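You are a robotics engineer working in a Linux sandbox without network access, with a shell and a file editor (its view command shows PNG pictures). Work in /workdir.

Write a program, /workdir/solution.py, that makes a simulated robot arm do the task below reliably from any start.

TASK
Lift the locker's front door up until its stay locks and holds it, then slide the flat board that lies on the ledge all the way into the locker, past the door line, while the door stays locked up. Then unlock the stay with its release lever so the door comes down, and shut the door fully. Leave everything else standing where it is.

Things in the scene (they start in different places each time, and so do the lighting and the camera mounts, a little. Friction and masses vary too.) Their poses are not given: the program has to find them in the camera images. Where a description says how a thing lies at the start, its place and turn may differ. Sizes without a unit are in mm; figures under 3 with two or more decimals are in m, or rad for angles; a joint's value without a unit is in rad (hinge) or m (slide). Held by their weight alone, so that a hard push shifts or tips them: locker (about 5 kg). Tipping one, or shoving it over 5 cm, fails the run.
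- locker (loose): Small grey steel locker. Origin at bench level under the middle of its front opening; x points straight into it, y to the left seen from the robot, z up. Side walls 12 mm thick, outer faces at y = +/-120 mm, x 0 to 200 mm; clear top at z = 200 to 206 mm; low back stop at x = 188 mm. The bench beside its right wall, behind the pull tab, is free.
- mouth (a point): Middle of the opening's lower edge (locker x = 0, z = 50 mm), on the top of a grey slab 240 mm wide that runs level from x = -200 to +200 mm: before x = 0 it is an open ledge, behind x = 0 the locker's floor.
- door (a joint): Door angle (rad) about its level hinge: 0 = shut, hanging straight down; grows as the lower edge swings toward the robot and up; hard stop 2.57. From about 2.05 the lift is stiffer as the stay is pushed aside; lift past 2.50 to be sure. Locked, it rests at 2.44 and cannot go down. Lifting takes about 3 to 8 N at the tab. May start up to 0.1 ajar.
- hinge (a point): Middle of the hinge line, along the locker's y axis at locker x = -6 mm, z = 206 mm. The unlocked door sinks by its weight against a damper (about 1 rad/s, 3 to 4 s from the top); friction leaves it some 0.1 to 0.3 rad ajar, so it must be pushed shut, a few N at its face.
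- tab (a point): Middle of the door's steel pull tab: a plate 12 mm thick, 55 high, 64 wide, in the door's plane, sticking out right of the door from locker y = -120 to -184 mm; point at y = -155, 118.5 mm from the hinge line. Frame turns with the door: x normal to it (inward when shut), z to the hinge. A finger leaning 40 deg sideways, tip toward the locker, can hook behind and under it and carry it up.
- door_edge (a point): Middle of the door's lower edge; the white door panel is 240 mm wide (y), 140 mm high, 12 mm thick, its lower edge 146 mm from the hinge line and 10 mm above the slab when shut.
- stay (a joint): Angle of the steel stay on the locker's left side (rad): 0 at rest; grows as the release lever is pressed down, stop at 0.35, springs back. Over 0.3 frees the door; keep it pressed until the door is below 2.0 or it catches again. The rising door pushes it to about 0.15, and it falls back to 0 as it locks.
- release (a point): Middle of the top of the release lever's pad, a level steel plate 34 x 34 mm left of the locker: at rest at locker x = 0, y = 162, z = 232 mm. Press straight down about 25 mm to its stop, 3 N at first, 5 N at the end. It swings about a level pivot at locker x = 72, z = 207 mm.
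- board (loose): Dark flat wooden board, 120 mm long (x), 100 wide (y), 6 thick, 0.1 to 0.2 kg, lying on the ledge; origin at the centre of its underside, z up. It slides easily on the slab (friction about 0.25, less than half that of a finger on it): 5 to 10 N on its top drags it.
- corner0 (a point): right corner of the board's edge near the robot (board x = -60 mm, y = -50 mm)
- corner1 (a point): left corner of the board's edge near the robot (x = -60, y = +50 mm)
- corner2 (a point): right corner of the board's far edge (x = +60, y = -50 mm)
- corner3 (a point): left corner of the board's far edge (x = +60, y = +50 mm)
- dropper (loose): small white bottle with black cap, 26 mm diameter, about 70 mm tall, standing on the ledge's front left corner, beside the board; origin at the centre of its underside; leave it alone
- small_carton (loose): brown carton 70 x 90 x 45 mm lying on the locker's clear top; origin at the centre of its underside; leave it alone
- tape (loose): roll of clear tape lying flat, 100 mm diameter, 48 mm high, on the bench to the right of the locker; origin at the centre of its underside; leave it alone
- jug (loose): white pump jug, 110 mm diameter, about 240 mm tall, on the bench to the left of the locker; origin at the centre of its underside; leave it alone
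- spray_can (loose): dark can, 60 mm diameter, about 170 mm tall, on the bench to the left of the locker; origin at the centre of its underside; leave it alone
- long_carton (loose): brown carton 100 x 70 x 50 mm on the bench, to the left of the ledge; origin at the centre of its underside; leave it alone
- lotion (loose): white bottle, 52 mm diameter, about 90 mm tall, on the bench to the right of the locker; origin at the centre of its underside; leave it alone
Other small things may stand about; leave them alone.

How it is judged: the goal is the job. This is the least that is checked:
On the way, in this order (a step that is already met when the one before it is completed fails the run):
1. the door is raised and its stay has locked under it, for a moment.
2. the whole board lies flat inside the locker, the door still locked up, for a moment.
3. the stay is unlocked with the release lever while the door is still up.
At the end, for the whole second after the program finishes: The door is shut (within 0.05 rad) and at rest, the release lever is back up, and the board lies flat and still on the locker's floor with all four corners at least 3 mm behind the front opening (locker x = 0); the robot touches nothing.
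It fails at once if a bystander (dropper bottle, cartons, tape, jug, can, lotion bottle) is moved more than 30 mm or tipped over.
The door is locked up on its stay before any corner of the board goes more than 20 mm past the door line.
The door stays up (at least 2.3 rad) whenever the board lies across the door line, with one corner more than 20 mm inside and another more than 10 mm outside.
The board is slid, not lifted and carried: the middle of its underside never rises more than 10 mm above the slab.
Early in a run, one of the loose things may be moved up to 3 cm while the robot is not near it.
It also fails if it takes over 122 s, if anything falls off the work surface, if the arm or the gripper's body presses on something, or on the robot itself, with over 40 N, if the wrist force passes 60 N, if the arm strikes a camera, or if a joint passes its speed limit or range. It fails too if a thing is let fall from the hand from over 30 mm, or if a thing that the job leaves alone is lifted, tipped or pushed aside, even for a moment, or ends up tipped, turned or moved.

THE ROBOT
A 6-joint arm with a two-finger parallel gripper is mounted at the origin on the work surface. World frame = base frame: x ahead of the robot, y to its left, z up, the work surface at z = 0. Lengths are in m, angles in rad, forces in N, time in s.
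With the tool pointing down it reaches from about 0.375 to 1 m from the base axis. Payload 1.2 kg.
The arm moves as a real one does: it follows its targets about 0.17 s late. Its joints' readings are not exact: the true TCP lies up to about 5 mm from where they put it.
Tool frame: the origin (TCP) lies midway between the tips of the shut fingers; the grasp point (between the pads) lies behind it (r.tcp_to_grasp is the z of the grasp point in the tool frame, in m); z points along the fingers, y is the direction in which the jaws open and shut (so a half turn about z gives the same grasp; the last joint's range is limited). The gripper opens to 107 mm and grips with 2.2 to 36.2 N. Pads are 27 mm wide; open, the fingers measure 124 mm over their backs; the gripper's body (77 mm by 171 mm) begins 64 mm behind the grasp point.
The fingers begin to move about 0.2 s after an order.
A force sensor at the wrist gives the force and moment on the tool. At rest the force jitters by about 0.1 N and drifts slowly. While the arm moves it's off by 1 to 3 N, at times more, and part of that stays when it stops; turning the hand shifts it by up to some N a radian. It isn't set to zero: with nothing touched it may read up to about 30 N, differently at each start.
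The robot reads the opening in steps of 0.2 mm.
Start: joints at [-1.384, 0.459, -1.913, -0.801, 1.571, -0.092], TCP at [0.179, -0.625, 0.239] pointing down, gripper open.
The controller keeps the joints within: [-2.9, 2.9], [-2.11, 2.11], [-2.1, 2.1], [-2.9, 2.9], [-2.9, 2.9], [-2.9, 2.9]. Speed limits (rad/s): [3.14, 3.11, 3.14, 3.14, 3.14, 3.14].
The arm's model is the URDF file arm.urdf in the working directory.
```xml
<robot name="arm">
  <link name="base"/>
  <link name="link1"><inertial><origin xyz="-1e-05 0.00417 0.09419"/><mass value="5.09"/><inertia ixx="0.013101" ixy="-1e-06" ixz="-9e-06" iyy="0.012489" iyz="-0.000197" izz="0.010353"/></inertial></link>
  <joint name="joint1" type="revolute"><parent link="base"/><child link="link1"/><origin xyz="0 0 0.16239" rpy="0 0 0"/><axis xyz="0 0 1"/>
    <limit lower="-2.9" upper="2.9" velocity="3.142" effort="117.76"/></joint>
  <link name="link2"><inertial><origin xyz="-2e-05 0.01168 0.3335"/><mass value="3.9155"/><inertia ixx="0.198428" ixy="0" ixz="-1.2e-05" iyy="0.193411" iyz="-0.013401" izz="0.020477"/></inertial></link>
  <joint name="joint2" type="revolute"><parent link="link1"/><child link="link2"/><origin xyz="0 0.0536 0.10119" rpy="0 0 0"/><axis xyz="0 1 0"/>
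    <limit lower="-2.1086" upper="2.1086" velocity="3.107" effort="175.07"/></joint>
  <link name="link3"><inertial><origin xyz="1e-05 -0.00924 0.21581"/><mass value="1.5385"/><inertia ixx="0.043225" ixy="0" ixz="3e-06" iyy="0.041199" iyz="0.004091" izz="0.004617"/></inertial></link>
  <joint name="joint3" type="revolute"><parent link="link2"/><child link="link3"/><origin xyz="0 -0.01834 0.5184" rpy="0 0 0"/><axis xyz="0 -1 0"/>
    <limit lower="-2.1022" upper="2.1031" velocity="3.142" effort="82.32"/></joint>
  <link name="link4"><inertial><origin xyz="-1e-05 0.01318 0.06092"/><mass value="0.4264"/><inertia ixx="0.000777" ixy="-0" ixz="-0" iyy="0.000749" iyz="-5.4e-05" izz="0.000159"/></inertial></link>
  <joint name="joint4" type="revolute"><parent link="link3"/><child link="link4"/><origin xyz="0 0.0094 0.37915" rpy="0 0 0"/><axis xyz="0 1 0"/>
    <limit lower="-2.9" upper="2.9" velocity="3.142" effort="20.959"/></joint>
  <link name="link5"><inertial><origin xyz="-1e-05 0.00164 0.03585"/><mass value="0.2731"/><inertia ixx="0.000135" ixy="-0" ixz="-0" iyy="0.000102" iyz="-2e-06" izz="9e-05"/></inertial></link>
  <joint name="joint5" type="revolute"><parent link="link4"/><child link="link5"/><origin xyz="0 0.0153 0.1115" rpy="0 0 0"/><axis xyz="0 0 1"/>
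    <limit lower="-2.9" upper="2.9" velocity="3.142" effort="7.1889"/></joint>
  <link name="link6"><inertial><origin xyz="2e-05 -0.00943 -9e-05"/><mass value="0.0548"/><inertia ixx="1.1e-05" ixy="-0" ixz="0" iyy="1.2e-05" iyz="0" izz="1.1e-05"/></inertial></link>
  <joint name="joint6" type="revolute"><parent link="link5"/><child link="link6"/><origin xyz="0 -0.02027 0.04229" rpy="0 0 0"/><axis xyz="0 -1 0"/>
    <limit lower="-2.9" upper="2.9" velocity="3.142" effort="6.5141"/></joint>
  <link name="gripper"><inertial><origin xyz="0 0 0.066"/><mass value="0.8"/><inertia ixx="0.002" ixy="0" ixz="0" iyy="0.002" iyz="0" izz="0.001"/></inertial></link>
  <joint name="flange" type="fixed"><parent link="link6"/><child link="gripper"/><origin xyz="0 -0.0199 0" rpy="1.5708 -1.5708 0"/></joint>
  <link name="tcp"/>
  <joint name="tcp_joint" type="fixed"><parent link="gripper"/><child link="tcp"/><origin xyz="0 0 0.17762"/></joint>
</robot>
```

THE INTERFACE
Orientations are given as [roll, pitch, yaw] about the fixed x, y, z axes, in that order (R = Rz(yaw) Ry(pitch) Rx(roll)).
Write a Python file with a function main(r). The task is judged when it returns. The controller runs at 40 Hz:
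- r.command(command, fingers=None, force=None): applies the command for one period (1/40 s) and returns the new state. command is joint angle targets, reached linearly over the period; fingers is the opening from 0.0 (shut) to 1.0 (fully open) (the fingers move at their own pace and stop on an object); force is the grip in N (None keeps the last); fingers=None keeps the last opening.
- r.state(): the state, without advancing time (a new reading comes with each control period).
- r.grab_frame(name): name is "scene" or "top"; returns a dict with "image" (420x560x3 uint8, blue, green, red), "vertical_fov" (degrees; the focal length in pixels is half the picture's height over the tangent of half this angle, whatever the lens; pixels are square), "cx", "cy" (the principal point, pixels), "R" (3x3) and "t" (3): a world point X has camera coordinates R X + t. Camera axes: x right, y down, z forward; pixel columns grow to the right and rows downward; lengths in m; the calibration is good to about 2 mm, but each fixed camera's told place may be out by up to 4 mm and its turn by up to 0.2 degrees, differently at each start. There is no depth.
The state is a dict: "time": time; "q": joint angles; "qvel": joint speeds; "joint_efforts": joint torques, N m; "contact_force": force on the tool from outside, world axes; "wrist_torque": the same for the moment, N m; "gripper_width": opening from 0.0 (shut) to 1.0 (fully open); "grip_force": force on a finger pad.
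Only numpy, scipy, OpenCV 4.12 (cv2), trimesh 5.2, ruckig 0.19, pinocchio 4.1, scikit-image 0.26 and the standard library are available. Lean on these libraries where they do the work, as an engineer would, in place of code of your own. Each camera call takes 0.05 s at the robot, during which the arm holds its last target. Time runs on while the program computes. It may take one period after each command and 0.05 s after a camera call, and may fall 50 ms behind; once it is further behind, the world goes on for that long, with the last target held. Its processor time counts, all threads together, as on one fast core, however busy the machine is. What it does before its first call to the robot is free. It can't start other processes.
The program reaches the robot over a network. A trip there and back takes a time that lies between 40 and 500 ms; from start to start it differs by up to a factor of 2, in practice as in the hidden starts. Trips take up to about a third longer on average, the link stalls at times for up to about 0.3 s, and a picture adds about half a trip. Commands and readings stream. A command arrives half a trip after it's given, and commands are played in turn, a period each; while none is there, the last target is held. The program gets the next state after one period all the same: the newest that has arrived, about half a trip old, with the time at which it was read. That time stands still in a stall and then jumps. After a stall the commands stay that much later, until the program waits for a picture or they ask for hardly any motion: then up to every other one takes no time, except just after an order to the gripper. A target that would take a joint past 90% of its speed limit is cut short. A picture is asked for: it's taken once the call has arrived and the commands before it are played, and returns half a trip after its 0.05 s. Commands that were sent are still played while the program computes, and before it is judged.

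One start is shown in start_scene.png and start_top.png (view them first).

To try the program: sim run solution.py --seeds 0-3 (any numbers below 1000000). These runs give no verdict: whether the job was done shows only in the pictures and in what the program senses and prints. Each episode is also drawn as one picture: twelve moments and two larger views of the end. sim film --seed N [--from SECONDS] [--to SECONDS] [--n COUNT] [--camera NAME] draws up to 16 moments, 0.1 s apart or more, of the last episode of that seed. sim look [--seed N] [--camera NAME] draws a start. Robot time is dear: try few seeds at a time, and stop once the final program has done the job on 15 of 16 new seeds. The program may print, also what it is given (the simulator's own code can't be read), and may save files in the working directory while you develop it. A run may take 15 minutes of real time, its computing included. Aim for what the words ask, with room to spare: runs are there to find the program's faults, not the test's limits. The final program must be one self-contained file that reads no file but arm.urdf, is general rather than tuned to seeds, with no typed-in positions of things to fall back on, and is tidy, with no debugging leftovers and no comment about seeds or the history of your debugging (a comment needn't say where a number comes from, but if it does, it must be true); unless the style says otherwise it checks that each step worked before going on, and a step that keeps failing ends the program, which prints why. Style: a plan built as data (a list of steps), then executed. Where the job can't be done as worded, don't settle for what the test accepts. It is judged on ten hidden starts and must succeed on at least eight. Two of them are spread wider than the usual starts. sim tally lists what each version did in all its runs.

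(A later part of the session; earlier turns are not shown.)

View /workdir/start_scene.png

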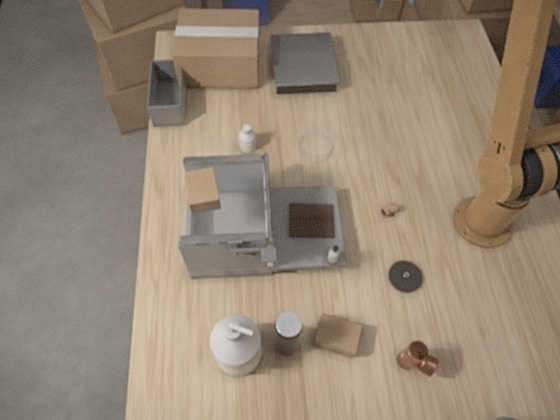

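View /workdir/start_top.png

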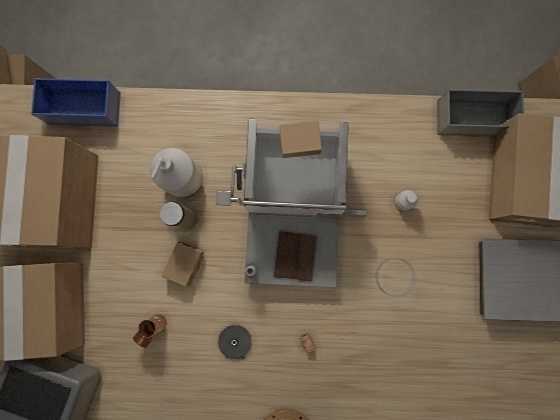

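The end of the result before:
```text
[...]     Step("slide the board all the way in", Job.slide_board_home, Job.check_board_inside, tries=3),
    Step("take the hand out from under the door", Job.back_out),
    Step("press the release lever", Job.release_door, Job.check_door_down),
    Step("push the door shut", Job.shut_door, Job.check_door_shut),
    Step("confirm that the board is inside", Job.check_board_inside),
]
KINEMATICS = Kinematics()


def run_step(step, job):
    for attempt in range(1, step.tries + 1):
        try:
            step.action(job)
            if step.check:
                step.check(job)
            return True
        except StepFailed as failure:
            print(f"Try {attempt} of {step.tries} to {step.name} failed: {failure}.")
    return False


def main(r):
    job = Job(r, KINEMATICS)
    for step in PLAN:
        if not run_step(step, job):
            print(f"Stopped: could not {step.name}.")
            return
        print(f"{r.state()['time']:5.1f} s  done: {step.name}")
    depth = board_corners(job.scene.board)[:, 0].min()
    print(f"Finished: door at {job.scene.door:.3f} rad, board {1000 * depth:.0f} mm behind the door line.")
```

```bash
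cd /workdir && cat -n solution.py | sed -n 1,480p
```

```bash
cd /workdir && cat -n solution.py | sed -n 480,1000p
```

```text
     1	"""Open a locker, slide the board in, release the door and shut it.
     2	
     3	The job is the list PLAN at the end of the file. Every step has an action and a check.
     4	Geometry is in the locker's frame (x into it, y left, z up) unless a name says "world";
     5	the locker, the board and the door are found by fitting their outlines to both cameras.
     6	"""
     7	from collections import deque
     8	from dataclasses import dataclass, replace
     9	from itertools import product
    10	from typing import Callable
    11	
    12	import cv2
    13	import numpy as np
    14	import pinocchio as pin
    15	from ruckig import InputParameter, Ruckig, Trajectory
    16	from scipy.interpolate import BPoly, PchipInterpolator
    17	from scipy.ndimage import gaussian_filter1d, map_coordinates
    18	from scipy.optimize import minimize
    19	from scipy.spatial.transform import Rotation
    20	
    21	PERIOD = 1 / 40
    22	CAMERAS = ("top", "scene")
    23	
    24	# ------------------------------------------------------------------ the things
    25	
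    26	SLAB_TOP, BOARD_TOP, LOCKER_TOP = 0.050, 0.056, 0.206
    27	HALF_WIDTH, INNER_HALF_WIDTH, DEPTH = 0.120, 0.108, 0.200
    28	BOARD_HALF = np.array([0.060, 0.050])
    29	HINGE = np.array([-0.006, 0.0, 0.206])
    30	DOOR_HALF_THICKNESS, TAB_END, TAB_RADIUS = 0.006, -0.184, 0.1185
    31	DOOR_LOCKED, DOOR_LIFTED = 2.44, 2.535
    32	PAD, PAD_HALF, PAD_TRAVEL = np.array([0.0, 0.162, 0.232]), 0.017, 0.025
    33	
    34	# Boxes are (lowest corner, highest corner). The door's are in the door's frame.
    35	DOOR_BOXES = {
    36	    "panel": ((-0.006, -0.120, -0.146), (0.006, 0.120, 0.006)),
    37	    "tab": ((-0.006, -0.184, -0.146), (0.006, -0.120, -0.091)),
    38	}
    39	DOOR_FACE = ((-0.006, -0.120, -0.146), (-0.006, 0.120, -0.006))
    40	LOCKER_BOXES = {
    41	    "slab": ((-0.200, -0.120, 0.0), (0.200, 0.120, 0.046)),  # a little low: its height is felt, not guessed
    42	    "right wall": ((0.0, -0.120, 0.0), (0.200, -0.108, 0.206)),
    43	    "left wall": ((0.0, 0.108, 0.0), (0.200, 0.120, 0.206)),
    44	    "top": ((-0.012, -0.120, 0.200), (0.200, 0.120, 0.212)),
    45	    "lever": ((-0.025, 0.120, 0.170), (0.085, 0.180, 0.215)),
    46	    "pad": ((-0.017, 0.145, 0.200), (0.017, 0.179, 0.232)),
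    47	}
    48	# Room left to the bystanders, wherever in it they stand.
    49	KEEP_OUT_BOXES = {
    50	    "bench": ((-2.0, -2.0, -1.0), (2.0, 2.0, 0.0)),
    51	    "dropper": ((-0.200, 0.075, 0.0), (-0.140, 0.125, 0.122)),
    52	    "small carton": ((0.070, -0.120, 0.200), (0.220, 0.120, 0.252)),
    53	    "tape": ((-0.600, -1.0, 0.0), (0.0, -0.190, 0.050)),
    54	    "lotion": ((-0.030, -1.0, 0.0), (0.400, -0.245, 0.092)),
    55	    "can and long carton": ((-0.400, 0.220, 0.0), (0.0, 1.0, 0.172)),
    56	    "jug": ((-0.020, 0.220, 0.0), (0.400, 1.0, 0.242)),
    57	}
    58	# The same for the stores at the right end of the bench, in the world frame.
    59	WORLD_KEEP_OUT_BOXES = (((0.3, -2.0, 0.0), (2.0, -0.500, 0.100)), ((0.580, -2.0, 0.0), (2.0, -0.560, 0.195)))
    60	
    61	
    62	class StepFailed(Exception):
    63	    """Raised, with the reason, by an action or a check."""
    64	
    65	
    66	def turn(yaw):
    67	    c, s = np.cos(yaw), np.sin(yaw)
    68	    return np.array([[c, -s, 0.0], [s, c, 0.0], [0.0, 0.0, 1.0]])
    69	
    70	
    71	def place(points, pose):
    72	    """Points of a level frame standing at pose (x, y, yaw), in its parent frame."""
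    73	    return np.asarray(points) @ turn(pose[2]).T + [pose[0], pose[1], 0.0]
    74	
    75	
    76	def unplace(points, pose):
    77	    return (points - np.array([pose[0], pose[1], 0.0])) @ turn(pose[2])
    78	
    79	
    80	def door_axes(angle):
    81	    """The door's x (inward) and z (toward the hinge) axes at this angle."""
    82	    c, s = np.cos(angle), np.sin(angle)
    83	    return np.stack([c, 0 * c, -s], -1), np.stack([s, 0 * c, c], -1)
    84	
    85	
    86	def box_corners(box):
    87	    return np.array(list(product(*zip(*box))))
    88	
    89	
    90	def door_corners(box, angle):
    91	    inward, up = door_axes(angle)
    92	    return HINGE + box_corners(box) @ np.array([inward, [0.0, 1.0, 0.0], up])
    93	
    94	
    95	def board_corners(board):
    96	    return place([(*(BOARD_HALF * signs), BOARD_TOP) for signs in product((-1, 1), repeat=2)], board)
    97	
    98	
    99	def box_distance(points, box):
   100	    low, high = np.array(box, np.float32)
   101	    x, y, z = (np.maximum(low[i] - points[i], points[i] - high[i]) for i in range(3))
   102	    outside = np.sqrt(np.maximum(x, 0) ** 2 + np.maximum(y, 0) ** 2 + np.maximum(z, 0) ** 2)
   103	    return outside + np.minimum(np.maximum(np.maximum(x, y), z), 0)
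   104	
   105	
   106	# ------------------------------------------------------------------ the arm's model
   107	
   108	JOINT_LIMITS = np.array([2.9, 2.1, 2.1, 2.9, 2.9, 2.9])
   109	FINGERTIP = np.array([(x, y, 0.0) for x in (-0.0135, 0.0135) for y in (-0.006, 0.006)])
   110	
   111	
   112	def spheres(xs, ys, zs, radius):
   113	    return np.array([(*point, radius) for point in product(xs, ys, zs)])
   114	
   115	
   116	# Spheres (x, y, z, radius) that cover the shut hand and the links near it, by frame.
   117	FINGERS = spheres((-0.0135, 0.0135), (-0.007, 0.007), (0.0, -0.025, -0.05, -0.075), 0.0)
   118	HAND = np.vstack([
   119	    spheres((-0.023, 0.023), np.linspace(-0.0855, 0.0855, 7), (-0.084,), 0.0),
   120	    spheres((-0.023, 0.023), (-0.0855, 0.0855), (-0.114, -0.144, -0.174), 0.0),
   121	    spheres((0.0,), np.linspace(-0.063, 0.063, 5), (-0.107, -0.152), 0.023),
   122	    spheres((-0.037,), (-0.015, 0.015), (-0.092,), 0.018),  # the camera on the hand
   123	    spheres((0.0,), (0.0,), (-0.19, -0.215, -0.24), 0.026),
   124	])
   125	ARM_SPHERES = {
   126	    "tcp": np.vstack([FINGERS, HAND]),
   127	    "link4": np.vstack([spheres((0.0,), (0.015,), np.linspace(0.02, 0.14, 6), 0.026),
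   128	                        spheres((0.0,), np.linspace(-0.075, 0.015, 6), (0.0,), 0.030)]),
   129	    "link3": np.vstack([spheres((0.0,), (-0.012,), (0.0, 0.05, 0.1, 0.15, 0.2, 0.24, 0.27, 0.3, 0.33, 0.355), 0.026),
   130	                        spheres((0.0,), (-0.06,), (0.355,), 0.026)]),
   131	}
   132	RADII = np.vstack(list(ARM_SPHERES.values()))[:, 3].astype(np.float32)
   133	
   134	
   135	class Kinematics:
   136	    def __init__(self):
   137	        self.model = pin.buildModelFromUrdf("arm.urdf")
   138	        self.data = self.model.createData()
   139	        self.frames = [self.model.getFrameId(name) for name in ARM_SPHERES]
   140	        offsets = np.array([placement.translation for placement in self.model.jointPlacements[1:]])
   141	        self.shoulder = offsets[0, 2] + offsets[1, 2]
   142	        self.upper_arm, self.forearm = offsets[2, 2], offsets[3, 2]
   143	        self.wrist = offsets[4, 2] + offsets[5, 2]
   144	        self.sideways = offsets[:5, 1].sum()
   145	        home = self.poses(np.zeros((1, 6)))[0, 0]
   146	        self.hand = self.sideways - home[1, 3]
   147	        self.home_rotation = home[:3, :3]
   148	
   149	    def poses(self, joints):
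   150	        """World poses (n, frame, 4, 4) of the frames of ARM_SPHERES."""
   151	        poses = []
   152	        for q in joints:
   153	            pin.forwardKinematics(self.model, self.data, q)
   154	            poses.append([pin.updateFramePlacement(self.model, self.data, f).homogeneous for f in self.frames])
   155	        return np.array(poses)
   156	
   157	    def tcp(self, joints):
   158	        return self.poses(np.atleast_2d(joints))[:, 0, :3, 3]
   159	
   160	    def centres(self, joints):
   161	        """World centres (n, sphere, 3) of the arm's spheres."""
   162	        poses = self.poses(joints)
   163	        return np.concatenate([local[:, :3] @ poses[:, i, :3, :3].transpose(0, 2, 1) + poses[:, i, None, :3, 3]
   164	                               for i, local in enumerate(ARM_SPHERES.values())], axis=1)
   165	
   166	    def inverse(self, position, rotation, flip):
   167	        """Elbow-up joints for n world poses, NaN out of reach; flip = -1 folds the wrist back."""
   168	        def dot(a, b):
   169	            return (a * b).sum(-1)
   170	
   171	        axis = rotation[:, :, 2]
   172	        centre = position - self.hand * axis
   173	        with np.errstate(invalid="ignore"):
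   174	            q1 = np.arctan2(centre[:, 1], centre[:, 0]) - np.arcsin(self.sideways / np.hypot(*centre[:, :2].T))
   175	            ahead = np.stack([np.cos(q1), np.sin(q1), 0 * q1], -1)
   176	            left = np.stack([-np.sin(q1), np.cos(q1), 0 * q1], -1)
   177	            link4 = flip * np.cross(axis, left)
   178	            link4 /= np.linalg.norm(link4, axis=1, keepdims=True)
   179	            joint4 = centre - self.wrist * link4
   180	            reach, height = dot(joint4, ahead), joint4[:, 2] - self.shoulder
   181	            bend = np.arccos((reach**2 + height**2 - self.upper_arm**2 - self.forearm**2)
   182	                             / (2 * self.upper_arm * self.forearm))
   183	        q2 = np.arctan2(reach, height) - np.arctan2(self.forearm * np.sin(bend),
   184	                                                    self.upper_arm + self.forearm * np.cos(bend))
   185	        q4 = (np.arctan2(dot(link4, ahead), link4[:, 2]) - q2 - bend + np.pi) % (2 * np.pi) - np.pi
   186	        q5 = np.arctan2(dot(axis, np.cross(left, link4)), -dot(axis, left))
   187	        z6 = rotation @ self.home_rotation[2]
   188	        q6 = np.arctan2(dot(np.cross(link4, z6), axis), dot(link4, z6))
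   189	        return np.stack([q1, q2, -bend, q4, q5, q6], -1)
   190	
   191	    def clearance(self, joints, locker, door, touching=()):
   192	        """Least distance from the arm to anything, itself included; the fingers may touch the named boxes."""
   193	        world = self.centres(joints)
   194	        centres = unplace(world, locker).astype(np.float32)
   195	        inward, up = (np.float32(axis).reshape(-1, 1, 3) for axis in door_axes(np.asarray(door)))
   196	        from_hinge = centres - np.float32(HINGE)
   197	        in_locker = np.ascontiguousarray(centres.transpose(2, 0, 1))
   198	        in_door = (from_hinge * inward).sum(-1), in_locker[1], (from_hinge * up).sum(-1)
   199	        in_world = np.ascontiguousarray(world.transpose(2, 0, 1), np.float32)
   200	        least = np.min([box_distance(in_world, box) - RADII for box in WORLD_KEEP_OUT_BOXES], axis=(0, 2))
   201	        for name, box in {**DOOR_BOXES, **LOCKER_BOXES, **KEEP_OUT_BOXES}.items():
   202	            distance = box_distance(in_door if name in DOOR_BOXES else in_locker, box) - RADII
   203	            least = np.minimum(least, distance[:, len(FINGERS) * (name in touching):].min(1))
   204	        hand, forearm = slice(len(ARM_SPHERES["tcp"])), slice(-len(ARM_SPHERES["link3"]), None)
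   205	        apart = np.sqrt(sum((axis[:, hand, None] - axis[:, None, forearm]) ** 2 for axis in in_locker))
   206	        return np.minimum(least, (apart - RADII[hand, None] - RADII[forearm]).min((1, 2)))
   207	
   208	
   209	# ------------------------------------------------------------------ routes of the fingertip
   210	
   211	def hand_rotation(attitude):
   212	    """Rotations for rows of (tilt from straight down, azimuth), with the jaws level and the hand's camera up."""
   213	    tilt, azimuth = attitude.T
   214	    return Rotation.from_euler("ZY", np.stack([azimuth, np.pi - tilt], -1)).as_matrix()
   215	
   216	
   217	def tip_at_point(stations, rotation):
   218	    """TCP for stations (door angle, x, y, z) that give the place of the fingertip's lowest edge."""
   219	    return stations[:, 1:] - FINGERTIP[:, 0].max() * rotation[:, :, 0]
   220	
   221	
   222	def tip_at_tab(stations, rotation):
   223	    """TCP for stations (door angle, side, gap, radius, overlap) beside the tab.
   224	
   225	    The fingers reach `overlap` past the tab's free end, `radius` from the hinge line, and stay
   226	    `gap` off its inner (side = 1) or outer (side = -1) face.
   227	    """
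   228	    angle, side, gap, radius, overlap = stations.T
   229	    inward, up = door_axes(angle)
   230	    normal = side[:, None] * inward
   231	    axis = rotation[:, :, 2]
   232	    tip = FINGERTIP @ rotation.transpose(0, 2, 1)
   233	    past_end = np.maximum(overlap, 0.0)[:, None] + tip[:, :, 1]
   234	    at_end = tip - axis[:, None] * (past_end / axis[:, 1:2])[:, :, None]
   235	    corners = np.concatenate([tip, at_end], axis=1)
   236	    depth = (corners * normal[:, None]).sum(-1)
   237	    contact_height = np.average((corners * up[:, None]).sum(-1), axis=1, weights=np.exp(-depth / 0.004))
   238	    position = (HINGE + (DOOR_HALF_THICKNESS + gap - depth.min(1))[:, None] * normal
   239	                - (radius + contact_height)[:, None] * up)
   240	    position[:, 1] = TAB_END + overlap
   241	    return position
   242	
   243	
   244	def attitudes(tilts, azimuths):
   245	    """A grid of hand attitudes from two (first, last, step) ranges in degrees."""
   246	    return np.radians(list(product(*(np.arange(a, b + step / 2, step) for a, b, step in (tilts, azimuths)))))
   247	
   248	
   249	@dataclass
   250	class Manoeuvre:
   251	    """How the hand may be held for one kind of work."""
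   252	    locate: Callable           # turns stations into TCP positions
   253	    grid: np.ndarray           # the attitudes to choose from
   254	    touching: tuple            # the boxes that the fingers work on
   255	    flips: tuple = (1, -1)     # the wrist postures to choose from
   256	    turn_cost: tuple = (2, 2)  # of changing tilt and azimuth between stations, per rad squared
   257	
   258	
   259	HOOK = Manoeuvre(tip_at_tab, attitudes((35, 70, 2.5), (45, 120, 5)), ("tab",))
   260	DRAG = Manoeuvre(tip_at_point, attitudes((44, 80, 2), (-12, 100, 4)), ("slab",), (-1,), (20, 6))
   261	PRESS = Manoeuvre(tip_at_point, attitudes((15, 40, 5), (-130, -40, 10)), ("pad", "lever"), turn_cost=(50, 50))
   262	SHUT = Manoeuvre(tip_at_tab, attitudes((40, 60, 5), (45, 120, 5)), ("tab",), turn_cost=(50, 50))
   263	MAX_TURN = 0.19  # between stations
   264	
   265	
   266	class Route:
   267	    """A fingertip path through stations, with the hand's attitude chosen for the most room on the way.
   268	
   269	    A place on the route is a station's index, or a fraction between two.
   270	    `start` is the attitude at the first station, if that is fixed.
   271	    """
   272	
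   273	    def __init__(self, kinematics, locker, manoeuvre, stations, start=None):
   274	        self.kinematics, self.manoeuvre = kinematics, manoeuvre
   275	        stations = np.array(stations, float)
   276	        index = np.arange(len(stations))
   277	        options = [(*self._search(locker, stations, flip, start), flip) for flip in manoeuvre.flips]
   278	        self.cost, chosen, self.flip = min(options, key=lambda option: option[0])
   279	        self.last = index[-1]
   280	        self.stations, self.attitude = PchipInterpolator(index, stations), PchipInterpolator(index, chosen)
   281	
   282	    def _solve(self, locker, stations, attitude, flip, lift=0.0):
   283	        rotation = hand_rotation(attitude)
   284	        position = place(self.manoeuvre.locate(stations, rotation), locker)
   285	        position[:, 2] += lift
   286	        return self.kinematics.inverse(position, turn(locker[2]) @ rotation, flip)
   287	
   288	    def _cost(self, locker, station, flip):
   289	        """What it costs to be at a station in each attitude: closeness to things, limits and singularities."""
   290	        grid = self.manoeuvre.grid
   291	        joints = self._solve(locker, np.tile(station, (len(grid), 1)), grid, flip)
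   292	        slack = np.min([*(JOINT_LIMITS - np.abs(joints)).T, np.abs(np.sin(joints[:, 4])) - 0.25,
   293	                        -joints[:, 2] - 0.4], axis=0)
   294	        usable = slack > 0.012
   295	        cost = np.full(len(grid), np.inf)
   296	        if usable.any():
   297	            room = self.kinematics.clearance(joints[usable], locker, station[0], self.manoeuvre.touching)
   298	            cost[usable] = 10 * np.exp(-room / 0.006) + np.exp(-slack[usable] / 0.025)
   299	        return cost
   300	
   301	    def _search(self, locker, stations, flip, start):
   302	        """The least cost of the route and the attitudes that give it, by dynamic programming."""
   303	        grid = self.manoeuvre.grid
   304	        move = grid[:, None] - grid[None]
   305	        move_cost = np.where(np.abs(move).max(-1) < MAX_TURN, move**2 @ self.manoeuvre.turn_cost, np.inf)
   306	        if start is None:
   307	            total = self._cost(locker, stations[0], flip)
   308	        else:
   309	            total = np.full(len(grid), np.inf)
   310	            total[np.linalg.norm(grid - start, axis=1).argmin()] = 0.0
   311	        came_from = []
   312	        for station in stations[1:]:
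   313	            arrivals = total[:, None] + move_cost
   314	            came_from.append(arrivals.argmin(0))
   315	            total = arrivals.min(0) + self._cost(locker, station, flip)
   316	        picks = [total.argmin()]
   317	        for previous in reversed(came_from):
   318	            picks.append(previous[picks[-1]])
   319	        chosen = grid[picks[::-1]]
   320	        if start is not None:
   321	            chosen[0] = start
   322	        chosen[1:-1] = (chosen[:-2] + 2 * chosen[1:-1] + chosen[2:]) / 4
   323	        return total.min(), chosen
   324	
   325	    def joints(self, locker, at, lift=0.0):
   326	        at, lift = np.broadcast_arrays(np.atleast_1d(at), lift)
   327	        return self._solve(locker, self.stations(at), self.attitude(at), self.flip, lift)
   328	
   329	    def room(self, locker):
   330	        """Least clearance along the whole route; -inf if the arm can't follow it."""
   331	        at = np.linspace(0, self.last, 3 * self.last + 1)
   332	        joints = self.joints(locker, at)
   333	        if not (np.isfinite(self.cost) and (np.abs(joints) < JOINT_LIMITS).all()):
   334	            return -np.inf
   335	        return self.kinematics.clearance(joints, locker, self.stations(at)[:, 0], self.manoeuvre.touching).min()
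   336	
   337	
   338	def free_path(kinematics, start, goal, locker, door):
   339	    """The shortest of a few joint-space arcs that stays clear of everything, as a function of 0..1."""
   340	    at = np.linspace(0, 1, 50)
   341	    ends = kinematics.clearance(np.array([start, goal]), locker, door) - 0.005
   342	    needed = np.minimum(0.035, np.minimum(ends[0] + 0.04 * at, ends[1] + 0.04 * at[::-1]))
   343	    for rise, swing in sorted(product((0.0, 0.2, 0.4, 0.7, 1.0), (0.0, 0.2, 0.5)), key=sum):
   344	        away = np.array([-swing, -rise, 0, 0, 0, 0])
   345	        path = BPoly(np.array([start, start + away, start + away, goal + away, goal + away, goal])[:, None], [0, 1])
   346	        joints = path(at)
   347	        if (kinematics.clearance(joints, locker, door) >= needed).all() and kinematics.tcp(joints)[:, 2].max() < 0.9:
   348	            return path
   349	    raise StepFailed("no clear way to the next place")
   350	
   351	
   352	# ------------------------------------------------------------------ moving the arm
   353	
   354	JOINT_SPEED = np.array([1.0, 1.0, 1.0, 1.8, 1.8, 1.8])
   355	BUMP_FORCE = 25.0
   356	
   357	
   358	class Arm:
   359	    def __init__(self, robot, kinematics):
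   360	        self.robot, self.kinematics = robot, kinematics
   361	        self.state = robot.state()
   362	        self.target = np.array(self.state["q"])
   363	        self.forces = deque([self.state["contact_force"]], maxlen=3)
   364	
   365	    @property
   366	    def force(self):
   367	        return np.mean(self.forces, axis=0)
   368	
   369	    def command(self, joints):
   370	        if not (np.abs(joints) <= JOINT_LIMITS).all():
   371	            raise StepFailed("the place is out of the arm's reach")
   372	        self.target = joints
   373	        self.state = self.robot.command(joints, fingers=0.0, force=30.0)
   374	        self.forces.append(self.state["contact_force"])
   375	
   376	    def hold(self, seconds):
   377	        for _ in range(round(seconds / PERIOD)):
   378	            self.command(self.target)
   379	
   380	    def settle(self):
   381	        """Wait until the readings have caught up with the last target."""
   382	        for _ in range(round(1.2 / PERIOD)):
   383	            self.command(self.target)
   384	            if np.abs(self.state["q"] - self.target).max() < 0.004 and np.abs(self.state["qvel"]).max() < 0.01:
   385	                break
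   386	        self.hold(0.075)
   387	
   388	    def schedule(self, path, start, end, speed):
   389	        """Places on a path, one per period, for a smooth move with the TCP no faster than `speed`."""
   390	        joint_speed = np.minimum(JOINT_SPEED, speed / 0.1)
   391	        at = np.linspace(start, end, 100)
   392	        joints = path(at)
   393	        if not (np.abs(joints) <= JOINT_LIMITS).all():
   394	            raise StepFailed("the place is out of the arm's reach")
   395	        seconds = np.maximum((np.abs(np.diff(joints, axis=0)) / joint_speed).max(1),
   396	                             np.linalg.norm(np.diff(self.kinematics.tcp(joints), axis=0), axis=1) / speed)
   397	        seconds = np.concatenate([[0.0], np.cumsum(seconds + 1e-6)])
   398	        request, profile = InputParameter(1), Trajectory(1)
   399	        request.current_position, request.target_position = [0.0], [seconds[-1]]
   400	        request.max_velocity, request.max_acceleration, request.max_jerk = [1.0], [3.0], [20.0]
   401	        Ruckig(1).calculate(request, profile)
   402	        ticks = np.linspace(0, profile.duration, int(profile.duration / PERIOD) + 2)[1:]
   403	        places = np.interp([profile.at_time(tick)[0][0] for tick in ticks], seconds, at)
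   404	        return gaussian_filter1d(np.pad(places, 3, constant_values=(start, end)), 1.0, radius=3, mode="nearest")
   405	
   406	    def follow(self, path, start, end, speed, until=None):
   407	        """Move along a path. If `until()` turns true, go back to where the arm then was and return that place."""
   408	        places = self.schedule(path, start, end, speed)
   409	        joints = path(places)
   410	        offset, unloaded = self.target - path(np.array([start]))[0], self.force
   411	        joints = joints + np.linspace(1, 0, len(joints))[:, None] * offset
   412	        if until:
   413	            joints = np.vstack([joints, np.tile(joints[-1], (round(0.6 / PERIOD), 1))])
   414	        for k, q in enumerate(joints):
   415	            self.command(q)
   416	            bumped = np.linalg.norm(self.force - unloaded) > BUMP_FORCE
   417	            if bumped or (until and until()):
   418	                reached = np.linalg.norm(joints[:k + 1] - self.state["q"], axis=1).argmin()
   419	                for back in np.linspace(k, reached, 4 if until else 16):
   420	                    self.command(joints[round(back)])
   421	                if bumped:
   422	                    raise StepFailed("the arm ran into something")
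   423	                return places[min(reached, len(places) - 1)]
   424	        return None
   425	
   426	    def feels(self, direction, newtons):
   427	        """A test for `follow`: has the force along a world direction grown by this much from now?"""
   428	        before = self.force
   429	        return lambda: (self.force - before) @ direction > newtons
   430	
   431	
   432	# ------------------------------------------------------------------ seeing
   433	
   434	def outline(edges, spacing):
   435	    """Points and outward normals along edges given as (from, to, normal)."""
   436	    points, normals = [], []
   437	    for a, b, normal in edges:
   438	        count = max(2, int(np.linalg.norm(np.subtract(a, b)) / spacing))
   439	        points.append(np.linspace(a, b, count + 2)[1:-1])
   440	        normals.append(np.tile(normal, (count, 1)))
   441	    return np.vstack(points), np.vstack(normals)
   442	
   443	
   444	def rectangle(centre, half_x, half_y):
   445	    x, y, z = centre
   446	    return [edge for s in (-1, 1) for edge in (
   447	        ((x + s * half_x, y - half_y, z), (x + s * half_x, y + half_y, z), (s, 0, 0)),
   448	        ((x - half_x, y + s * half_y, z), (x + half_x, y + s * half_y, z), (0, s, 0)))]
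   449	
   450	
   451	LOCKER_OUTLINE = outline(
   452	    [((-DEPTH, -HALF_WIDTH, SLAB_TOP), (-DEPTH, HALF_WIDTH, SLAB_TOP), (-1, 0, 0))]
   453	    + [edge for s in (-1, 1) for edge in (
   454	        ((-DEPTH, s * HALF_WIDTH, SLAB_TOP), (-0.03, s * HALF_WIDTH, SLAB_TOP), (0, s, 0)),
   455	        ((0.01, s * HALF_WIDTH, LOCKER_TOP), (DEPTH, s * HALF_WIDTH, LOCKER_TOP), (0, s, 0)),
   456	        ((DEPTH, s * HALF_WIDTH, LOCKER_TOP), (DEPTH, s * INNER_HALF_WIDTH, LOCKER_TOP), (1, 0, 0)))]
   457	    + rectangle(PAD, PAD_HALF, PAD_HALF), 0.006)
   458	BOARD_OUTLINE = outline(rectangle((0, 0, BOARD_TOP), *BOARD_HALF), 0.004)
   459	MIN_LOCKER_MATCH, MIN_BOARD_MATCH = 0.7, 0.12
   460	
   461	
   462	class View:
   463	    """One picture. Its warmth (red over blue) tells grey steel from wood, in light or shadow."""
   464	
   465	    def __init__(self, frame):
   466	        image = frame["image"]
   467	        self.R, self.t = np.array(frame["R"]), np.array(frame["t"])
   468	        self.focal = image.shape[0] / 2 / np.tan(np.radians(frame["vertical_fov"]) / 2)
   469	        self.centre = np.array([frame["cx"], frame["cy"]])
   470	        log = np.log(cv2.GaussianBlur(image.astype(np.float32), (0, 0), 0.7) + 4)
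   471	        self.warmth, self.brightness = log[..., 2] - log[..., 0], log.mean(2)
   472	        self.visible = np.ones(image.shape[:2], np.uint8)
   473	
   474	    def register(self, seen, true):
   475	        """Correct the camera's pose so that a thing seen at one level pose appears at the other."""
   476	        self.t = self.t + self.R @ place(unplace(np.zeros(3), true), seen)
   477	        self.R = self.R @ turn(seen[2] - true[2])
   478	
   479	    def pixels(self, world):
   480	        camera = world @ self.R.T + self.t
```

```text
   480	        camera = world @ self.R.T + self.t
   481	        return self.focal * camera[..., :2] / camera[..., 2:] + self.centre
   482	
   483	    def silhouette(self, world):
   484	        return cv2.convexHull(self.pixels(world).astype(np.float32))[:, 0]
   485	
   486	    def hide_box(self, corners):
   487	        hull = np.round(self.silhouette(corners)).astype(np.int32)
   488	        cv2.fillConvexPoly(self.visible, hull, 0)
   489	        cv2.polylines(self.visible, [hull], True, 0, 3)
   490	
   491	    def hide_cardboard(self, corners):
   492	        """Hide what is much warmer than the steel around it within a box's silhouette."""
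   493	        zone = np.zeros_like(self.visible)
   494	        cv2.fillConvexPoly(zone, np.round(self.silhouette(corners)).astype(np.int32), 1)
   495	        zone &= self.warmth > np.percentile(self.warmth[zone > 0], 5) + 0.33
   496	        self.visible[cv2.dilate(zone, np.ones((7, 7), np.uint8)) > 0] = 0
   497	
   498	    def hide_arm(self, kinematics, joints):
   499	        centres = kinematics.centres(joints[None])[0]
   500	        hand = len(ARM_SPHERES["tcp"])
   501	        self.hide_box(centres[:len(FINGERS)])
   502	        self.hide_box(centres[len(FINGERS):hand][RADII[len(FINGERS):hand] == 0])
   503	        scale = self.focal / (centres @ self.R.T + self.t)[:, 2]
   504	        for pixel, radius in zip(np.round(self.pixels(centres)), scale * (RADII + 0.008)):
   505	            cv2.circle(self.visible, (int(pixel[0]), int(pixel[1])), int(radius), 0, -1)
   506	
   507	    @staticmethod
   508	    def read(image, pixels, order=1):
   509	        return map_coordinates(image, [pixels[..., 1], pixels[..., 0]], order=order, mode="nearest")
   510	
   511	    def edge_contrast(self, points, offsets):
   512	        """How much warmer it is on the side that `offsets` point to, where the edge isn't hidden.
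   513	
   514	        The scale is compressed so that faint edges, seen through the clear top, still count.
   515	        """
   516	        ahead, behind = (self.read(self.warmth, self.pixels(points + side)) for side in (offsets, -offsets))
   517	        return np.arcsinh(np.clip(ahead - behind, -0.03, 0.25) / 0.025) * self.read(self.visible, self.pixels(points), 0)
   518	
   519	
   520	def outline_match(views, shape, sign, pose, width, shifts=np.zeros(3)):
   521	    """Mean edge contrast of an outline at a world pose, for each of the world `shifts`."""
   522	    points, normals = shape
   523	    points, offsets = place(points, pose) + shifts[..., None, :], sign * width * normals @ turn(pose[2]).T
   524	    return np.mean([view.edge_contrast(points, offsets).mean(-1) for view in views], axis=0)
   525	
   526	
   527	def search_outline(views, shape, sign, around, spans, spacing):
   528	    """The best of a grid of world poses within `spans` (x, y, yaw) of a pose, then refined."""
   529	    size = np.linalg.norm(shape[0][:, :2], axis=1).mean()
   530	    steps = np.array([spacing, spacing, spacing / size])
   531	    xs, ys, yaws = (step * np.arange(-np.ceil(span / step), np.ceil(span / step) + 1) for span, step in zip(spans, steps))
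   532	    shifts = np.array(list(product(xs, ys, [0.0])))
   533	    sparse = shape[0][::3], shape[1][::3]
   534	    scores = np.array([outline_match(views, sparse, sign, around + [0, 0, yaw], spacing, shifts) for yaw in yaws])
   535	    best_yaw, best_shift = np.unravel_index(scores.argmax(), scores.shape)
   536	    pose = around + shifts[best_shift] + [0, 0, yaws[best_yaw]]
   537	    for width in (0.006, 0.003):
   538	        simplex = pose + np.vstack([np.zeros(3), np.diag(steps * width / spacing)])
   539	        fit = minimize(lambda p: -outline_match(views, shape, sign, p, width), pose, method="Nelder-Mead",
   540	                       options={"initial_simplex": simplex, "xatol": 3e-4, "fatol": 1e-2})
   541	        pose = fit.x
   542	    return pose, -fit.fun
   543	
   544	
   545	def door_match(view, locker, angle):
   546	    """Edge strength along the outlines of the door's panel, outer face and tab at this angle."""
   547	    total = 0.0
   548	    for box in (*DOOR_BOXES.values(), DOOR_FACE):
   549	        hull = view.silhouette(place(door_corners(box, angle), locker))
   550	        sides = np.roll(hull, -1, axis=0) - hull
   551	        lengths = np.linalg.norm(sides, axis=1)
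   552	        normals = np.repeat(sides[:, ::-1] * [1, -1] / lengths[:, None], 24, axis=0)
   553	        points = (hull[:, None] + np.linspace(0.04, 0.96, 24)[:, None] * sides[:, None]).reshape(-1, 2)
   554	        warmth, brightness = (view.read(image, points + normals) - view.read(image, points - normals)
   555	                              for image in (view.warmth, view.brightness))
   556	        strength = np.sqrt(np.hypot(2 * warmth, brightness)) - 0.28  # about nil where there is only noise
   557	        total += (strength * view.read(view.visible, points, 0)) @ np.repeat(lengths / 24, 24)
   558	    return total
   559	
   560	
   561	class Scene:
   562	    """What the cameras have found: the locker's world pose, the board's pose in it, and the door's angle."""
   563	
   564	    def __init__(self, robot, arm):
   565	        self.robot, self.arm = robot, arm
   566	        self.locker = self.board = None
   567	        self.door = 0.0
   568	        self.registration, self.views = {}, []
   569	
   570	    @property
   571	    def door_is_up(self):
   572	        return abs(self.door - DOOR_LOCKED) < 0.08
   573	
   574	    def look(self):
   575	        self.views = [View(self.robot.grab_frame(name)) for name in CAMERAS]
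   576	        for name, view in zip(CAMERAS, self.views):
   577	            view.hide_arm(self.arm.kinematics, self.arm.target)
   578	            if name in self.registration:
   579	                view.register(*self.registration[name])
   580	
   581	    def survey(self):
   582	        """Search the bench within reach for the locker, and make the two cameras agree on it."""
   583	        self.registration = {}
   584	        self.look()
   585	        rough, _ = search_outline(self.views[:1], LOCKER_OUTLINE, 1, np.array([0.7, 0.0, 0.0]), (0.3, 0.4, 0.7), 0.016)
   586	        fits = [search_outline([view], LOCKER_OUTLINE, 1, rough, (0.012, 0.012, 0.0), 0.006) for view in self.views]
   587	        (top, top_match), (side, side_match) = fits
   588	        if min(top_match, side_match) < MIN_LOCKER_MATCH or np.abs(top - side)[:2].max() > 0.02:
   589	            raise StepFailed("the cameras don't agree on where the locker is")
   590	        self.locker = top + [0.45, 0.45, 0.2] * (side - top)
   591	        for name, view, (seen, _) in zip(CAMERAS, self.views, fits):
   592	            self.registration[name] = seen, self.locker
   593	            view.register(seen, self.locker)
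   594	        self.find_door(0.0, 0.3)
   595	        self.find_board([(-DEPTH / 2, 0.0, 0.0)], (0.06, 0.09, 0.7))
   596	
   597	    def update(self, span=0.008):
   598	        """Take new pictures, and find the locker within `span` of where it was."""
   599	        self.look()
   600	        locker, match = search_outline(self.views, LOCKER_OUTLINE, 1, self.locker, (span, span, 3 * span), 0.008)
   601	        if match < MIN_LOCKER_MATCH:
   602	            raise StepFailed("lost sight of the locker")
   603	        self.locker = locker
   604	
   605	    def find_door(self, low, high):
   606	        def best(angles):
   607	            return angles[np.argmax([sum(door_match(view, self.locker, a) for view in self.views) for a in angles])]
   608	
   609	        self.door = best(best(np.arange(low, high + 0.01, 0.02)) + np.arange(-0.02, 0.021, 0.004))
   610	
   611	    def find_board(self, guesses, spans):
   612	        """Find the board within `spans` of any of the guessed poses."""
   613	        hiding = [door_corners(box, self.door) for box in DOOR_BOXES.values()]
   614	        hiding += [box_corners(LOCKER_BOXES[name]) for name in ("left wall", "pad")]
   615	        for view in self.views:
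   616	            view.hide_cardboard(place(box_corners(KEEP_OUT_BOXES["small carton"]), self.locker))
   617	            for corners in hiding:
   618	                view.hide_box(place(corners, self.locker))
   619	        guesses = [np.append(place([x, y, 0.0], self.locker)[:2], yaw + self.locker[2]) for x, y, yaw in guesses]
   620	        fits = [search_outline(self.views, BOARD_OUTLINE, -1, guess, spans, 0.008) for guess in guesses]
   621	        world, match = max(fits, key=lambda fit: fit[1])
   622	        if match < MIN_BOARD_MATCH:
   623	            raise StepFailed("can't see the board")
   624	        self.board = np.append(unplace(np.append(world[:2], 0.0), self.locker)[:2], world[2] - self.locker[2])
   625	
   626	
   627	# ------------------------------------------------------------------ the job
   628	
   629	FAST, BRISK, LIFTING, GENTLE, CREEP = 0.6, 0.1, 0.055, 0.028, 0.004  # TCP speeds
   630	UP = np.array([0.0, 0.0, 1.0])
   631	OVERLAP = 0.030       # of the fingers with the tab
   632	HOVER = 0.010         # of the fingertip over the board
   633	DRAG_FORCE = 7.0
   634	FORCE_GAIN = 0.0002   # m/s of the fingertip's height per N of error
   635	BOARD_SWING = 180.0   # the board's turn in rad, per m dragged and per m that the fingertip is off its middle
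   636	BOARD_TWIST = 0.33    # the share of the hand's turn that the board follows
   637	GRIP_DOUBT = 0.007    # of where across the board the fingertip really presses
   638	MIN_DEPTH = 0.008     # of the board's rearmost corner behind the door line
   639	STAGING_POINT = np.array([-0.190, -0.130, 0.110])
   640	
   641	
   642	def line(a, b, spacing):
   643	    """Points from just after a to b."""
   644	    return np.linspace(a, b, max(1, int(np.ceil(np.linalg.norm(np.subtract(b, a)) / spacing))) + 1)[1:]
   645	
   646	
   647	def drag_path(start, end, sideways_within):
   648	    """Points from start to end, with the sideways part done within the first stretch."""
   649	    points = np.vstack([start, line(start, end, 0.009)])
   650	    done = np.linspace(0, 1, len(points)) * max(1.0, abs(end[0] - start[0]) / sideways_within)
   651	    points[:, 1] = end[1] + (start[1] - end[1]) * np.maximum(1 - done, 0.0) ** 2
   652	    return points
   653	
   654	
   655	def simulate_drag(board, grip, path, hand_turn):
   656	    """The board's likely yaw after a drag and its two extremes, and by how much it may catch on the wall.
   657	
   658	    It swings round the fingertip like a caster and partly turns with the hand. Once its far right
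   659	    corner is inside, the right wall guides that corner; before, the wall's front edge could stop it.
   660	    """
   661	    yaw = np.full(3, board[2])
   662	    grip_x, grip_y = grip[0], grip[1] + np.array([0.0, -GRIP_DOUBT, GRIP_DOUBT])
   663	    to_corner = BOARD_HALF * [1, -1] - grip[:2]
   664	    length, bearing = np.linalg.norm(to_corner), np.arctan2(to_corner[1], to_corner[0])
   665	    inside = path[0, 0] + length * np.cos(bearing + yaw) > 0
   666	    catch = 0.0
   667	    for tip, (dx, dy, _) in zip(path[1:], np.diff(path, axis=0)):
   668	        x, y = grip_x * np.cos(yaw) - grip_y * np.sin(yaw), grip_x * np.sin(yaw) + grip_y * np.cos(yaw)
   669	        yaw = yaw + BOARD_SWING * (x * dy - y * dx) + BOARD_TWIST * hand_turn / (len(path) - 1)
   670	        at_wall = np.arcsin(np.clip((-INNER_HALF_WIDTH - tip[1]) / length, -1, 1)) - bearing
   671	        entering = ~inside & (tip[0] + length * np.cos(bearing + yaw) > 0)
   672	        catch = np.max(length * (at_wall - yaw) + 0.005, initial=catch, where=entering)
   673	        inside |= entering
   674	        yaw = np.where(inside, np.maximum(yaw, at_wall), yaw)
   675	    return yaw, catch
   676	
   677	
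   678	@dataclass
   679	class Drag:
   680	    """One way to drag the board."""
   681	    grip: tuple           # the point of the board, in its own frame, that the fingertip presses on
   682	    depth: float          # the least x of the rearmost corner afterwards
   683	    wall_gap: float       # between the right wall and the board, if that ends up square
   684	    penalty: float = 0.0
   685	
   686	    def plan(self, board, hand_turn):
   687	        """The cost (before the arm's own), the fingertip's path and the board's likely pose after it."""
   688	        grip = np.array([*self.grip, BOARD_TOP])
   689	        from_grip = board_corners(np.zeros(3)) - grip
   690	        lane = self.wall_gap - INNER_HALF_WIDTH - from_grip[:, 1].min()
   691	        to_door_line = -board_corners(board)[:, 0].max()
   692	        sideways_within = np.clip(to_door_line, 0.025, 0.06) if to_door_line > -0.01 else 0.06
   693	        yaws = np.zeros(3)
   694	        for _ in range(3):
   695	            rear = min((from_grip @ turn(yaw).T)[:, 0].min() for yaw in yaws)
   696	            path = drag_path(place(grip, board), (self.depth - rear, lane, BOARD_TOP), sideways_within)
   697	            yaws, catch = simulate_drag(board, grip, path, hand_turn)
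   698	        goal = np.append((path[-1] - turn(yaws[0]) @ grip)[:2], yaws[0])
   699	        return self.penalty + 30 * np.mean(yaws**2) + 1000 * catch, path, goal
   700	
   701	
   702	# The board goes in along the right wall, where the wrist has the most room: first half way, to be looked at again.
   703	DRAGS_IN = [Drag((x, y), -0.068, gap) for x in (-0.032, -0.016, 0.0)
   704	            for y in (0.0, -0.02, -0.01, 0.008, 0.016, 0.024, 0.032) for gap in (0.014, 0.026)]
   705	# The rest, by the rear edge; less depth and a press nearer the edge are for when the arm lacks room.
   706	DRAGS_HOME = [Drag((inset - BOARD_HALF[0], y), depth, 0.007, penalty)
   707	              for inset, depth, penalty in ((0.016, 0.019, 0.0), (0.014, 0.013, 1.5), (0.011, 0.010, 5.0))
   708	              for y in (0.0, -0.02, -0.01, 0.01, 0.02, 0.03)]
   709	
   710	
   711	@dataclass
   712	class Stroke:
   713	    """One drag of the board: the route reaches it at station `press` and should leave it at the pose `goal`."""
   714	    route: Route
   715	    press: int
   716	    goal: np.ndarray
   717	
   718	
   719	class Job:
   720	    """The actions and checks that the plan is made of."""
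   721	
   722	    def __init__(self, robot, kinematics):
   723	        self.kinematics = kinematics
   724	        self.arm = Arm(robot, kinematics)
   725	        self.scene = Scene(robot, self.arm)
   726	        self.under_door = False
   727	        self.height_error = 0.0  # how much higher than expected the board was felt
   728	        self.board_guesses = []
   729	
   730	    def route(self, manoeuvre, stations, start=None):
   731	        return self.passable(Route(self.kinematics, self.scene.locker, manoeuvre, stations, start))
   732	
   733	    def passable(self, route):
   734	        if route.room(self.scene.locker) < -0.004:  # the spheres are a few mm larger than the arm
   735	            raise StepFailed("the arm has no room for this")
   736	        return route
   737	
   738	    def go_to(self, route, lift=0.0):
   739	        goal = route.joints(self.scene.locker, 0, lift)[0]
   740	        path = free_path(self.kinematics, self.arm.target, goal, self.scene.locker, self.scene.door)
   741	        self.arm.follow(path, 0, 1, FAST)
   742	
   743	    def follow(self, route, start, end, speed, lift=0.0, until=None):
   744	        return self.arm.follow(lambda at: route.joints(self.scene.locker, at, lift), start, end, speed, until)
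   745	
   746	    def move_vertically(self, route, at, start, end, speed, until=None):
   747	        return self.arm.follow(lambda lift: route.joints(self.scene.locker, at, lift), start, end, speed, until)
   748	
   749	    def feels(self, direction, newtons):
   750	        return self.arm.feels(turn(self.scene.locker[2]) @ direction, newtons)
   751	
   752	    def fingertip(self):
   753	        """Where the fingertip is, less its hover, and the hand's attitude."""
   754	        pose = self.kinematics.poses([self.arm.target])[0, 0]
   755	        tip = unplace(pose[:3, 3] + FINGERTIP[:, 0].max() * pose[:3, 0], self.scene.locker)
   756	        x, y, z = pose[:3, 2] @ turn(self.scene.locker[2])
   757	        return tip - (self.height_error + HOVER) * UP, np.array([np.arccos(-z), np.arctan2(y, x)])
   758	
   759	    def survey(self):
   760	        self.scene.survey()
   761	
   762	    # -- the door goes up
   763	
   764	    def lift_door(self):
   765	        scene = self.scene
   766	        angles = np.linspace(0.0, 2.7, 19)
   767	        entry = [(0.0, 1, 0.018, radius, OVERLAP) for radius in (-0.02, 0.04, 0.098)]
   768	        stations = entry + [(a, 1, 0.0, np.interp(a, (0.0, 0.9), (0.098, TAB_RADIUS)), OVERLAP) for a in angles]
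   769	
   770	        def at(angle):
   771	            return len(entry) + np.interp(angle, angles, np.arange(len(angles)))
   772	
   773	        route, planned_for = self.route(HOOK, stations), scene.locker
   774	        self.go_to(route)
   775	        scene.update(span=0.035)
   776	        if np.abs(scene.locker - planned_for)[:2].max() > 0.005:
   777	            route = self.route(HOOK, stations)
   778	            self.go_to(route)
   779	        self.follow(route, 0, len(entry) - 1, BRISK)
   780	        nearly = DOOR_LIFTED - 0.06
   781	        self.follow(route, len(entry) - 1, at(nearly), LIFTING)
   782	        self.arm.settle()
   783	        scene.look()
   784	        scene.find_door(2.2, 2.6)
   785	        top = at(nearly + np.clip(DOOR_LIFTED - scene.door, 0.0, 0.15))
   786	        top = self.follow(route, at(nearly), top, 2 * CREEP, until=self.feels(door_axes(DOOR_LIFTED)[0], 5.0)) or top
   787	        below = at(2.3)
   788	        self.follow(route, top, below, LIFTING)
   789	        way_out = [(DOOR_LOCKED, 1, 0.018, TAB_RADIUS, overlap) for overlap in (OVERLAP, -0.005, -0.04)]
   790	        way_out = self.route(replace(HOOK, flips=(route.flip,)), way_out, route.attitude(below))
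   791	        self.follow(way_out, 0, way_out.last, BRISK)
   792	
   793	    def check_door_locked(self):
   794	        self.scene.update()
   795	        self.scene.find_door(0.0, 2.6)
   796	        if not self.scene.door_is_up:
   797	            self.wait_for_door()
   798	            raise StepFailed("the door isn't resting on its stay")
   799	
   800	    def wait_for_door(self):
   801	        """Give a sinking door the time to come to rest."""
   802	        for _ in range(3):
   803	            self.arm.hold(0.6)
   804	            self.scene.update()
   805	            self.scene.find_door(0.0, 2.6)
   806	            if self.scene.door < 0.4 or self.scene.door_is_up:
   807	                return
   808	
   809	    # -- the board goes in
   810	
   811	    def find_board_again(self):
   812	        self.scene.update()
   813	        self.scene.find_board([self.scene.board], (0.035, 0.035, 0.3))
   814	
   815	    def stroke(self, path, goal):
   816	        """Plan the way to a drag's path and along it."""
   817	        if self.under_door:
   818	            here, attitude = self.fingertip()
   819	            approach = [here, *line(here, path[0], 0.01)[:-1]]
   820	        else:
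   821	            attitude = None
   822	            approach = [STAGING_POINT, *line(STAGING_POINT, path[0] + 0.02 * UP, 0.025)]
   823	        stations = [(DOOR_LOCKED, *point) for point in (*approach, *path)]
   824	        return Stroke(Route(self.kinematics, self.scene.locker, DRAG, stations, attitude), len(approach), goal)
   825	
   826	    def best_stroke(self, drags):
   827	        """The stroke that suits board and arm best; a trial with the first drag shows how the hand will turn."""
   828	        trial = self.stroke(*drags[0].plan(self.scene.board, hand_turn=0.0)[1:])
   829	        before, after = trial.route.attitude([trial.press, trial.route.last])[:, 1]
   830	        plans = sorted((drag.plan(self.scene.board, after - before) for drag in drags), key=lambda plan: plan[0])
   831	        best, least = trial, np.inf
   832	        for cost, path, goal in plans[:len(DRAGS_HOME)]:
   833	            if cost + 0.6 * min(trial.route.cost, 3.0) > least:
   834	                break
   835	            stroke = self.stroke(path, goal)
   836	            if cost + stroke.route.cost < least:
   837	                best, least = stroke, cost + stroke.route.cost
   838	        return best
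   839	
   840	    def drag_board(self, stroke):
   841	        arm, scene, route = self.arm, self.scene, self.passable(stroke.route)
   842	        hover = self.height_error + HOVER
   843	        near = hover - 0.005 * self.under_door
   844	        if not self.under_door:
   845	            self.go_to(route, hover)
   846	            self.under_door = True
   847	        self.follow(route, 0, stroke.press, BRISK, hover)
   848	        self.move_vertically(route, stroke.press, hover, near, GENTLE)
   849	        arm.settle()
   850	        unloaded = arm.force
   851	        lowest = self.height_error - 1.2 * HOVER
   852	        lift = self.move_vertically(route, stroke.press, near, lowest, CREEP, self.feels(UP, 2.5))
   853	        if lift is None:
   854	            self.move_vertically(route, stroke.press, lowest, hover, GENTLE)
   855	            raise StepFailed("the fingers didn't feel the board")
   856	        self.height_error = lift
   857	        places = arm.schedule(lambda at: route.joints(scene.locker, at), stroke.press, route.last, GENTLE)
   858	        for at in np.pad(places, (round(0.7 / PERIOD), round(0.2 / PERIOD)), mode="edge"):
   859	            force = arm.force - unloaded
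   860	            lift += PERIOD * FORCE_GAIN * (force[2] - DRAG_FORCE)
   861	            arm.command(route.joints(scene.locker, at, lift)[0])
   862	            if np.linalg.norm(force[:2]) > 12.0 or force[2] > BUMP_FORCE:
   863	                print("The board is stuck: cutting the stroke short.")
   864	                break
   865	        self.move_vertically(route, at, lift, self.height_error + HOVER, LIFTING)
   866	        self.board_guesses = [stroke.goal, (stroke.goal + scene.board) / 2, scene.board]
   867	        scene.board = stroke.goal
   868	
   869	    def draw_board_in(self):
   870	        self.drag_board(self.best_stroke(DRAGS_IN))
   871	
   872	    def slide_board_home(self):
   873	        self.drag_board(self.best_stroke(DRAGS_HOME))
   874	
   875	    def check_board_depth(self, least):
   876	        self.scene.update()
   877	        self.scene.find_board(self.board_guesses or [self.scene.board], (0.03, 0.03, 0.5))
   878	        self.board_guesses = []
   879	        depth = board_corners(self.scene.board)[:, 0].min()
   880	        if depth < least:
   881	            raise StepFailed(f"the board's rearmost corner is only at x = {1000 * depth:.0f} mm")
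   882	
   883	    def check_board_drawn_in(self):
   884	        self.check_board_depth(-0.09)
   885	
   886	    def check_board_inside(self):
   887	        self.check_board_depth(MIN_DEPTH)
   888	
   889	    def back_out(self):
   890	        here, attitude = self.fingertip()
   891	        outside = np.array([-0.08, min(here[1], -0.06), here[2]])
   892	        points = [here, *line(here, outside, 0.01), *line(outside, STAGING_POINT, 0.02)]
   893	        route = self.route(DRAG, [(DOOR_LOCKED, *point) for point in points], attitude)
   894	        self.follow(route, 0, route.last, BRISK, self.height_error + HOVER)
   895	        self.under_door = False
   896	
   897	    # -- the door comes down
   898	
   899	    def release_door(self):
   900	        # The pad swings toward the robot as it goes down, and the fingertip goes with it.
   901	        steps = [(0.003, 0.06), (0.003, 0.011), (0.003, 0.0), (-0.002, 0.010 - PAD_TRAVEL), (-0.007, -0.010 - PAD_TRAVEL)]
   902	        route = self.route(PRESS, [(DOOR_LOCKED, *(PAD + (x, 0.003, z))) for x, z in steps])
   903	        self.go_to(route)
   904	        self.follow(route, 0, 1, BRISK)
   905	        self.arm.settle()
   906	        at_stop = self.feels(UP, 10.0)
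   907	        self.follow(route, 1, 3, GENTLE)
   908	        bottom = self.follow(route, 3, 4, CREEP, until=at_stop) or 4
   909	        self.arm.hold(1.5)
   910	        self.follow(route, bottom, 0, BRISK)
   911	
   912	    def check_door_down(self):
   913	        self.wait_for_door()
   914	        if self.scene.door > 0.4:
   915	            raise StepFailed(f"the door is still at {self.scene.door:.2f} rad")
   916	
   917	    def shut_door(self):
   918	        ajar = max(self.scene.door, 0.0) + 0.2
   919	        steps = [(ajar, -0.04), (ajar, OVERLAP), (ajar - 0.06, OVERLAP), (0.1, OVERLAP), (-0.12, OVERLAP)]
   920	        route = self.route(SHUT, [(angle, -1, 0.0, TAB_RADIUS - 0.01, overlap) for angle, overlap in steps])
   921	        self.go_to(route)
   922	        self.follow(route, 0, 1, BRISK)
   923	        self.arm.settle()
   924	        at_stop = self.feels([-1.0, 0.0, 0.0], 5.5)
   925	        self.follow(route, 1, 3, GENTLE)
   926	        shut = self.follow(route, 3, 4, CREEP, until=at_stop) or 4
   927	        self.follow(route, shut, 0, BRISK)
   928	
   929	    def check_door_shut(self):
   930	        self.scene.update()
   931	        self.scene.find_door(-0.06, 0.5)
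   932	        if self.scene.door > 0.035:
   933	            raise StepFailed(f"the door is {self.scene.door:.2f} rad ajar")
   934	
   935	
   936	@dataclass
   937	class Step:
   938	    name: str
   939	    action: Callable
   940	    check: Callable = None  # None where the action is its own check
   941	    tries: int = 2
   942	
   943	
   944	PLAN = [
   945	    Step("find the locker, its door and the board", Job.survey),
   946	    Step("lift the door onto its stay", Job.lift_door, Job.check_door_locked),
   947	    Step("find the board again", Job.find_board_again),
   948	    Step("draw the board into the opening", Job.draw_board_in, Job.check_board_drawn_in),
   949	    Step("slide the board all the way in", Job.slide_board_home, Job.check_board_inside, tries=3),
   950	    Step("take the hand out from under the door", Job.back_out),
   951	    Step("press the release lever", Job.release_door, Job.check_door_down),
   952	    Step("push the door shut", Job.shut_door, Job.check_door_shut),
   953	    Step("confirm that the board is inside", Job.check_board_inside),
   954	]
   955	KINEMATICS = Kinematics()
   956	
   957	
   958	def run_step(step, job):
   959	    for attempt in range(1, step.tries + 1):
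   960	        try:
   961	            step.action(job)
   962	            if step.check:
   963	                step.check(job)
   964	            return True
   965	        except StepFailed as failure:
   966	            print(f"Try {attempt} of {step.tries} to {step.name} failed: {failure}.")
   967	    return False
   968	
   969	
   970	def main(r):
   971	    job = Job(r, KINEMATICS)
   972	    for step in PLAN:
   973	        if not run_step(step, job):
   974	            print(f"Stopped: could not {step.name}.")
   975	            return
   976	        print(f"{r.state()['time']:5.1f} s  done: {step.name}")
   977	    depth = board_corners(job.scene.board)[:, 0].min()
   978	    print(f"Finished: door at {job.scene.door:.3f} rad, board {1000 * depth:.0f} mm behind the door line.")
```

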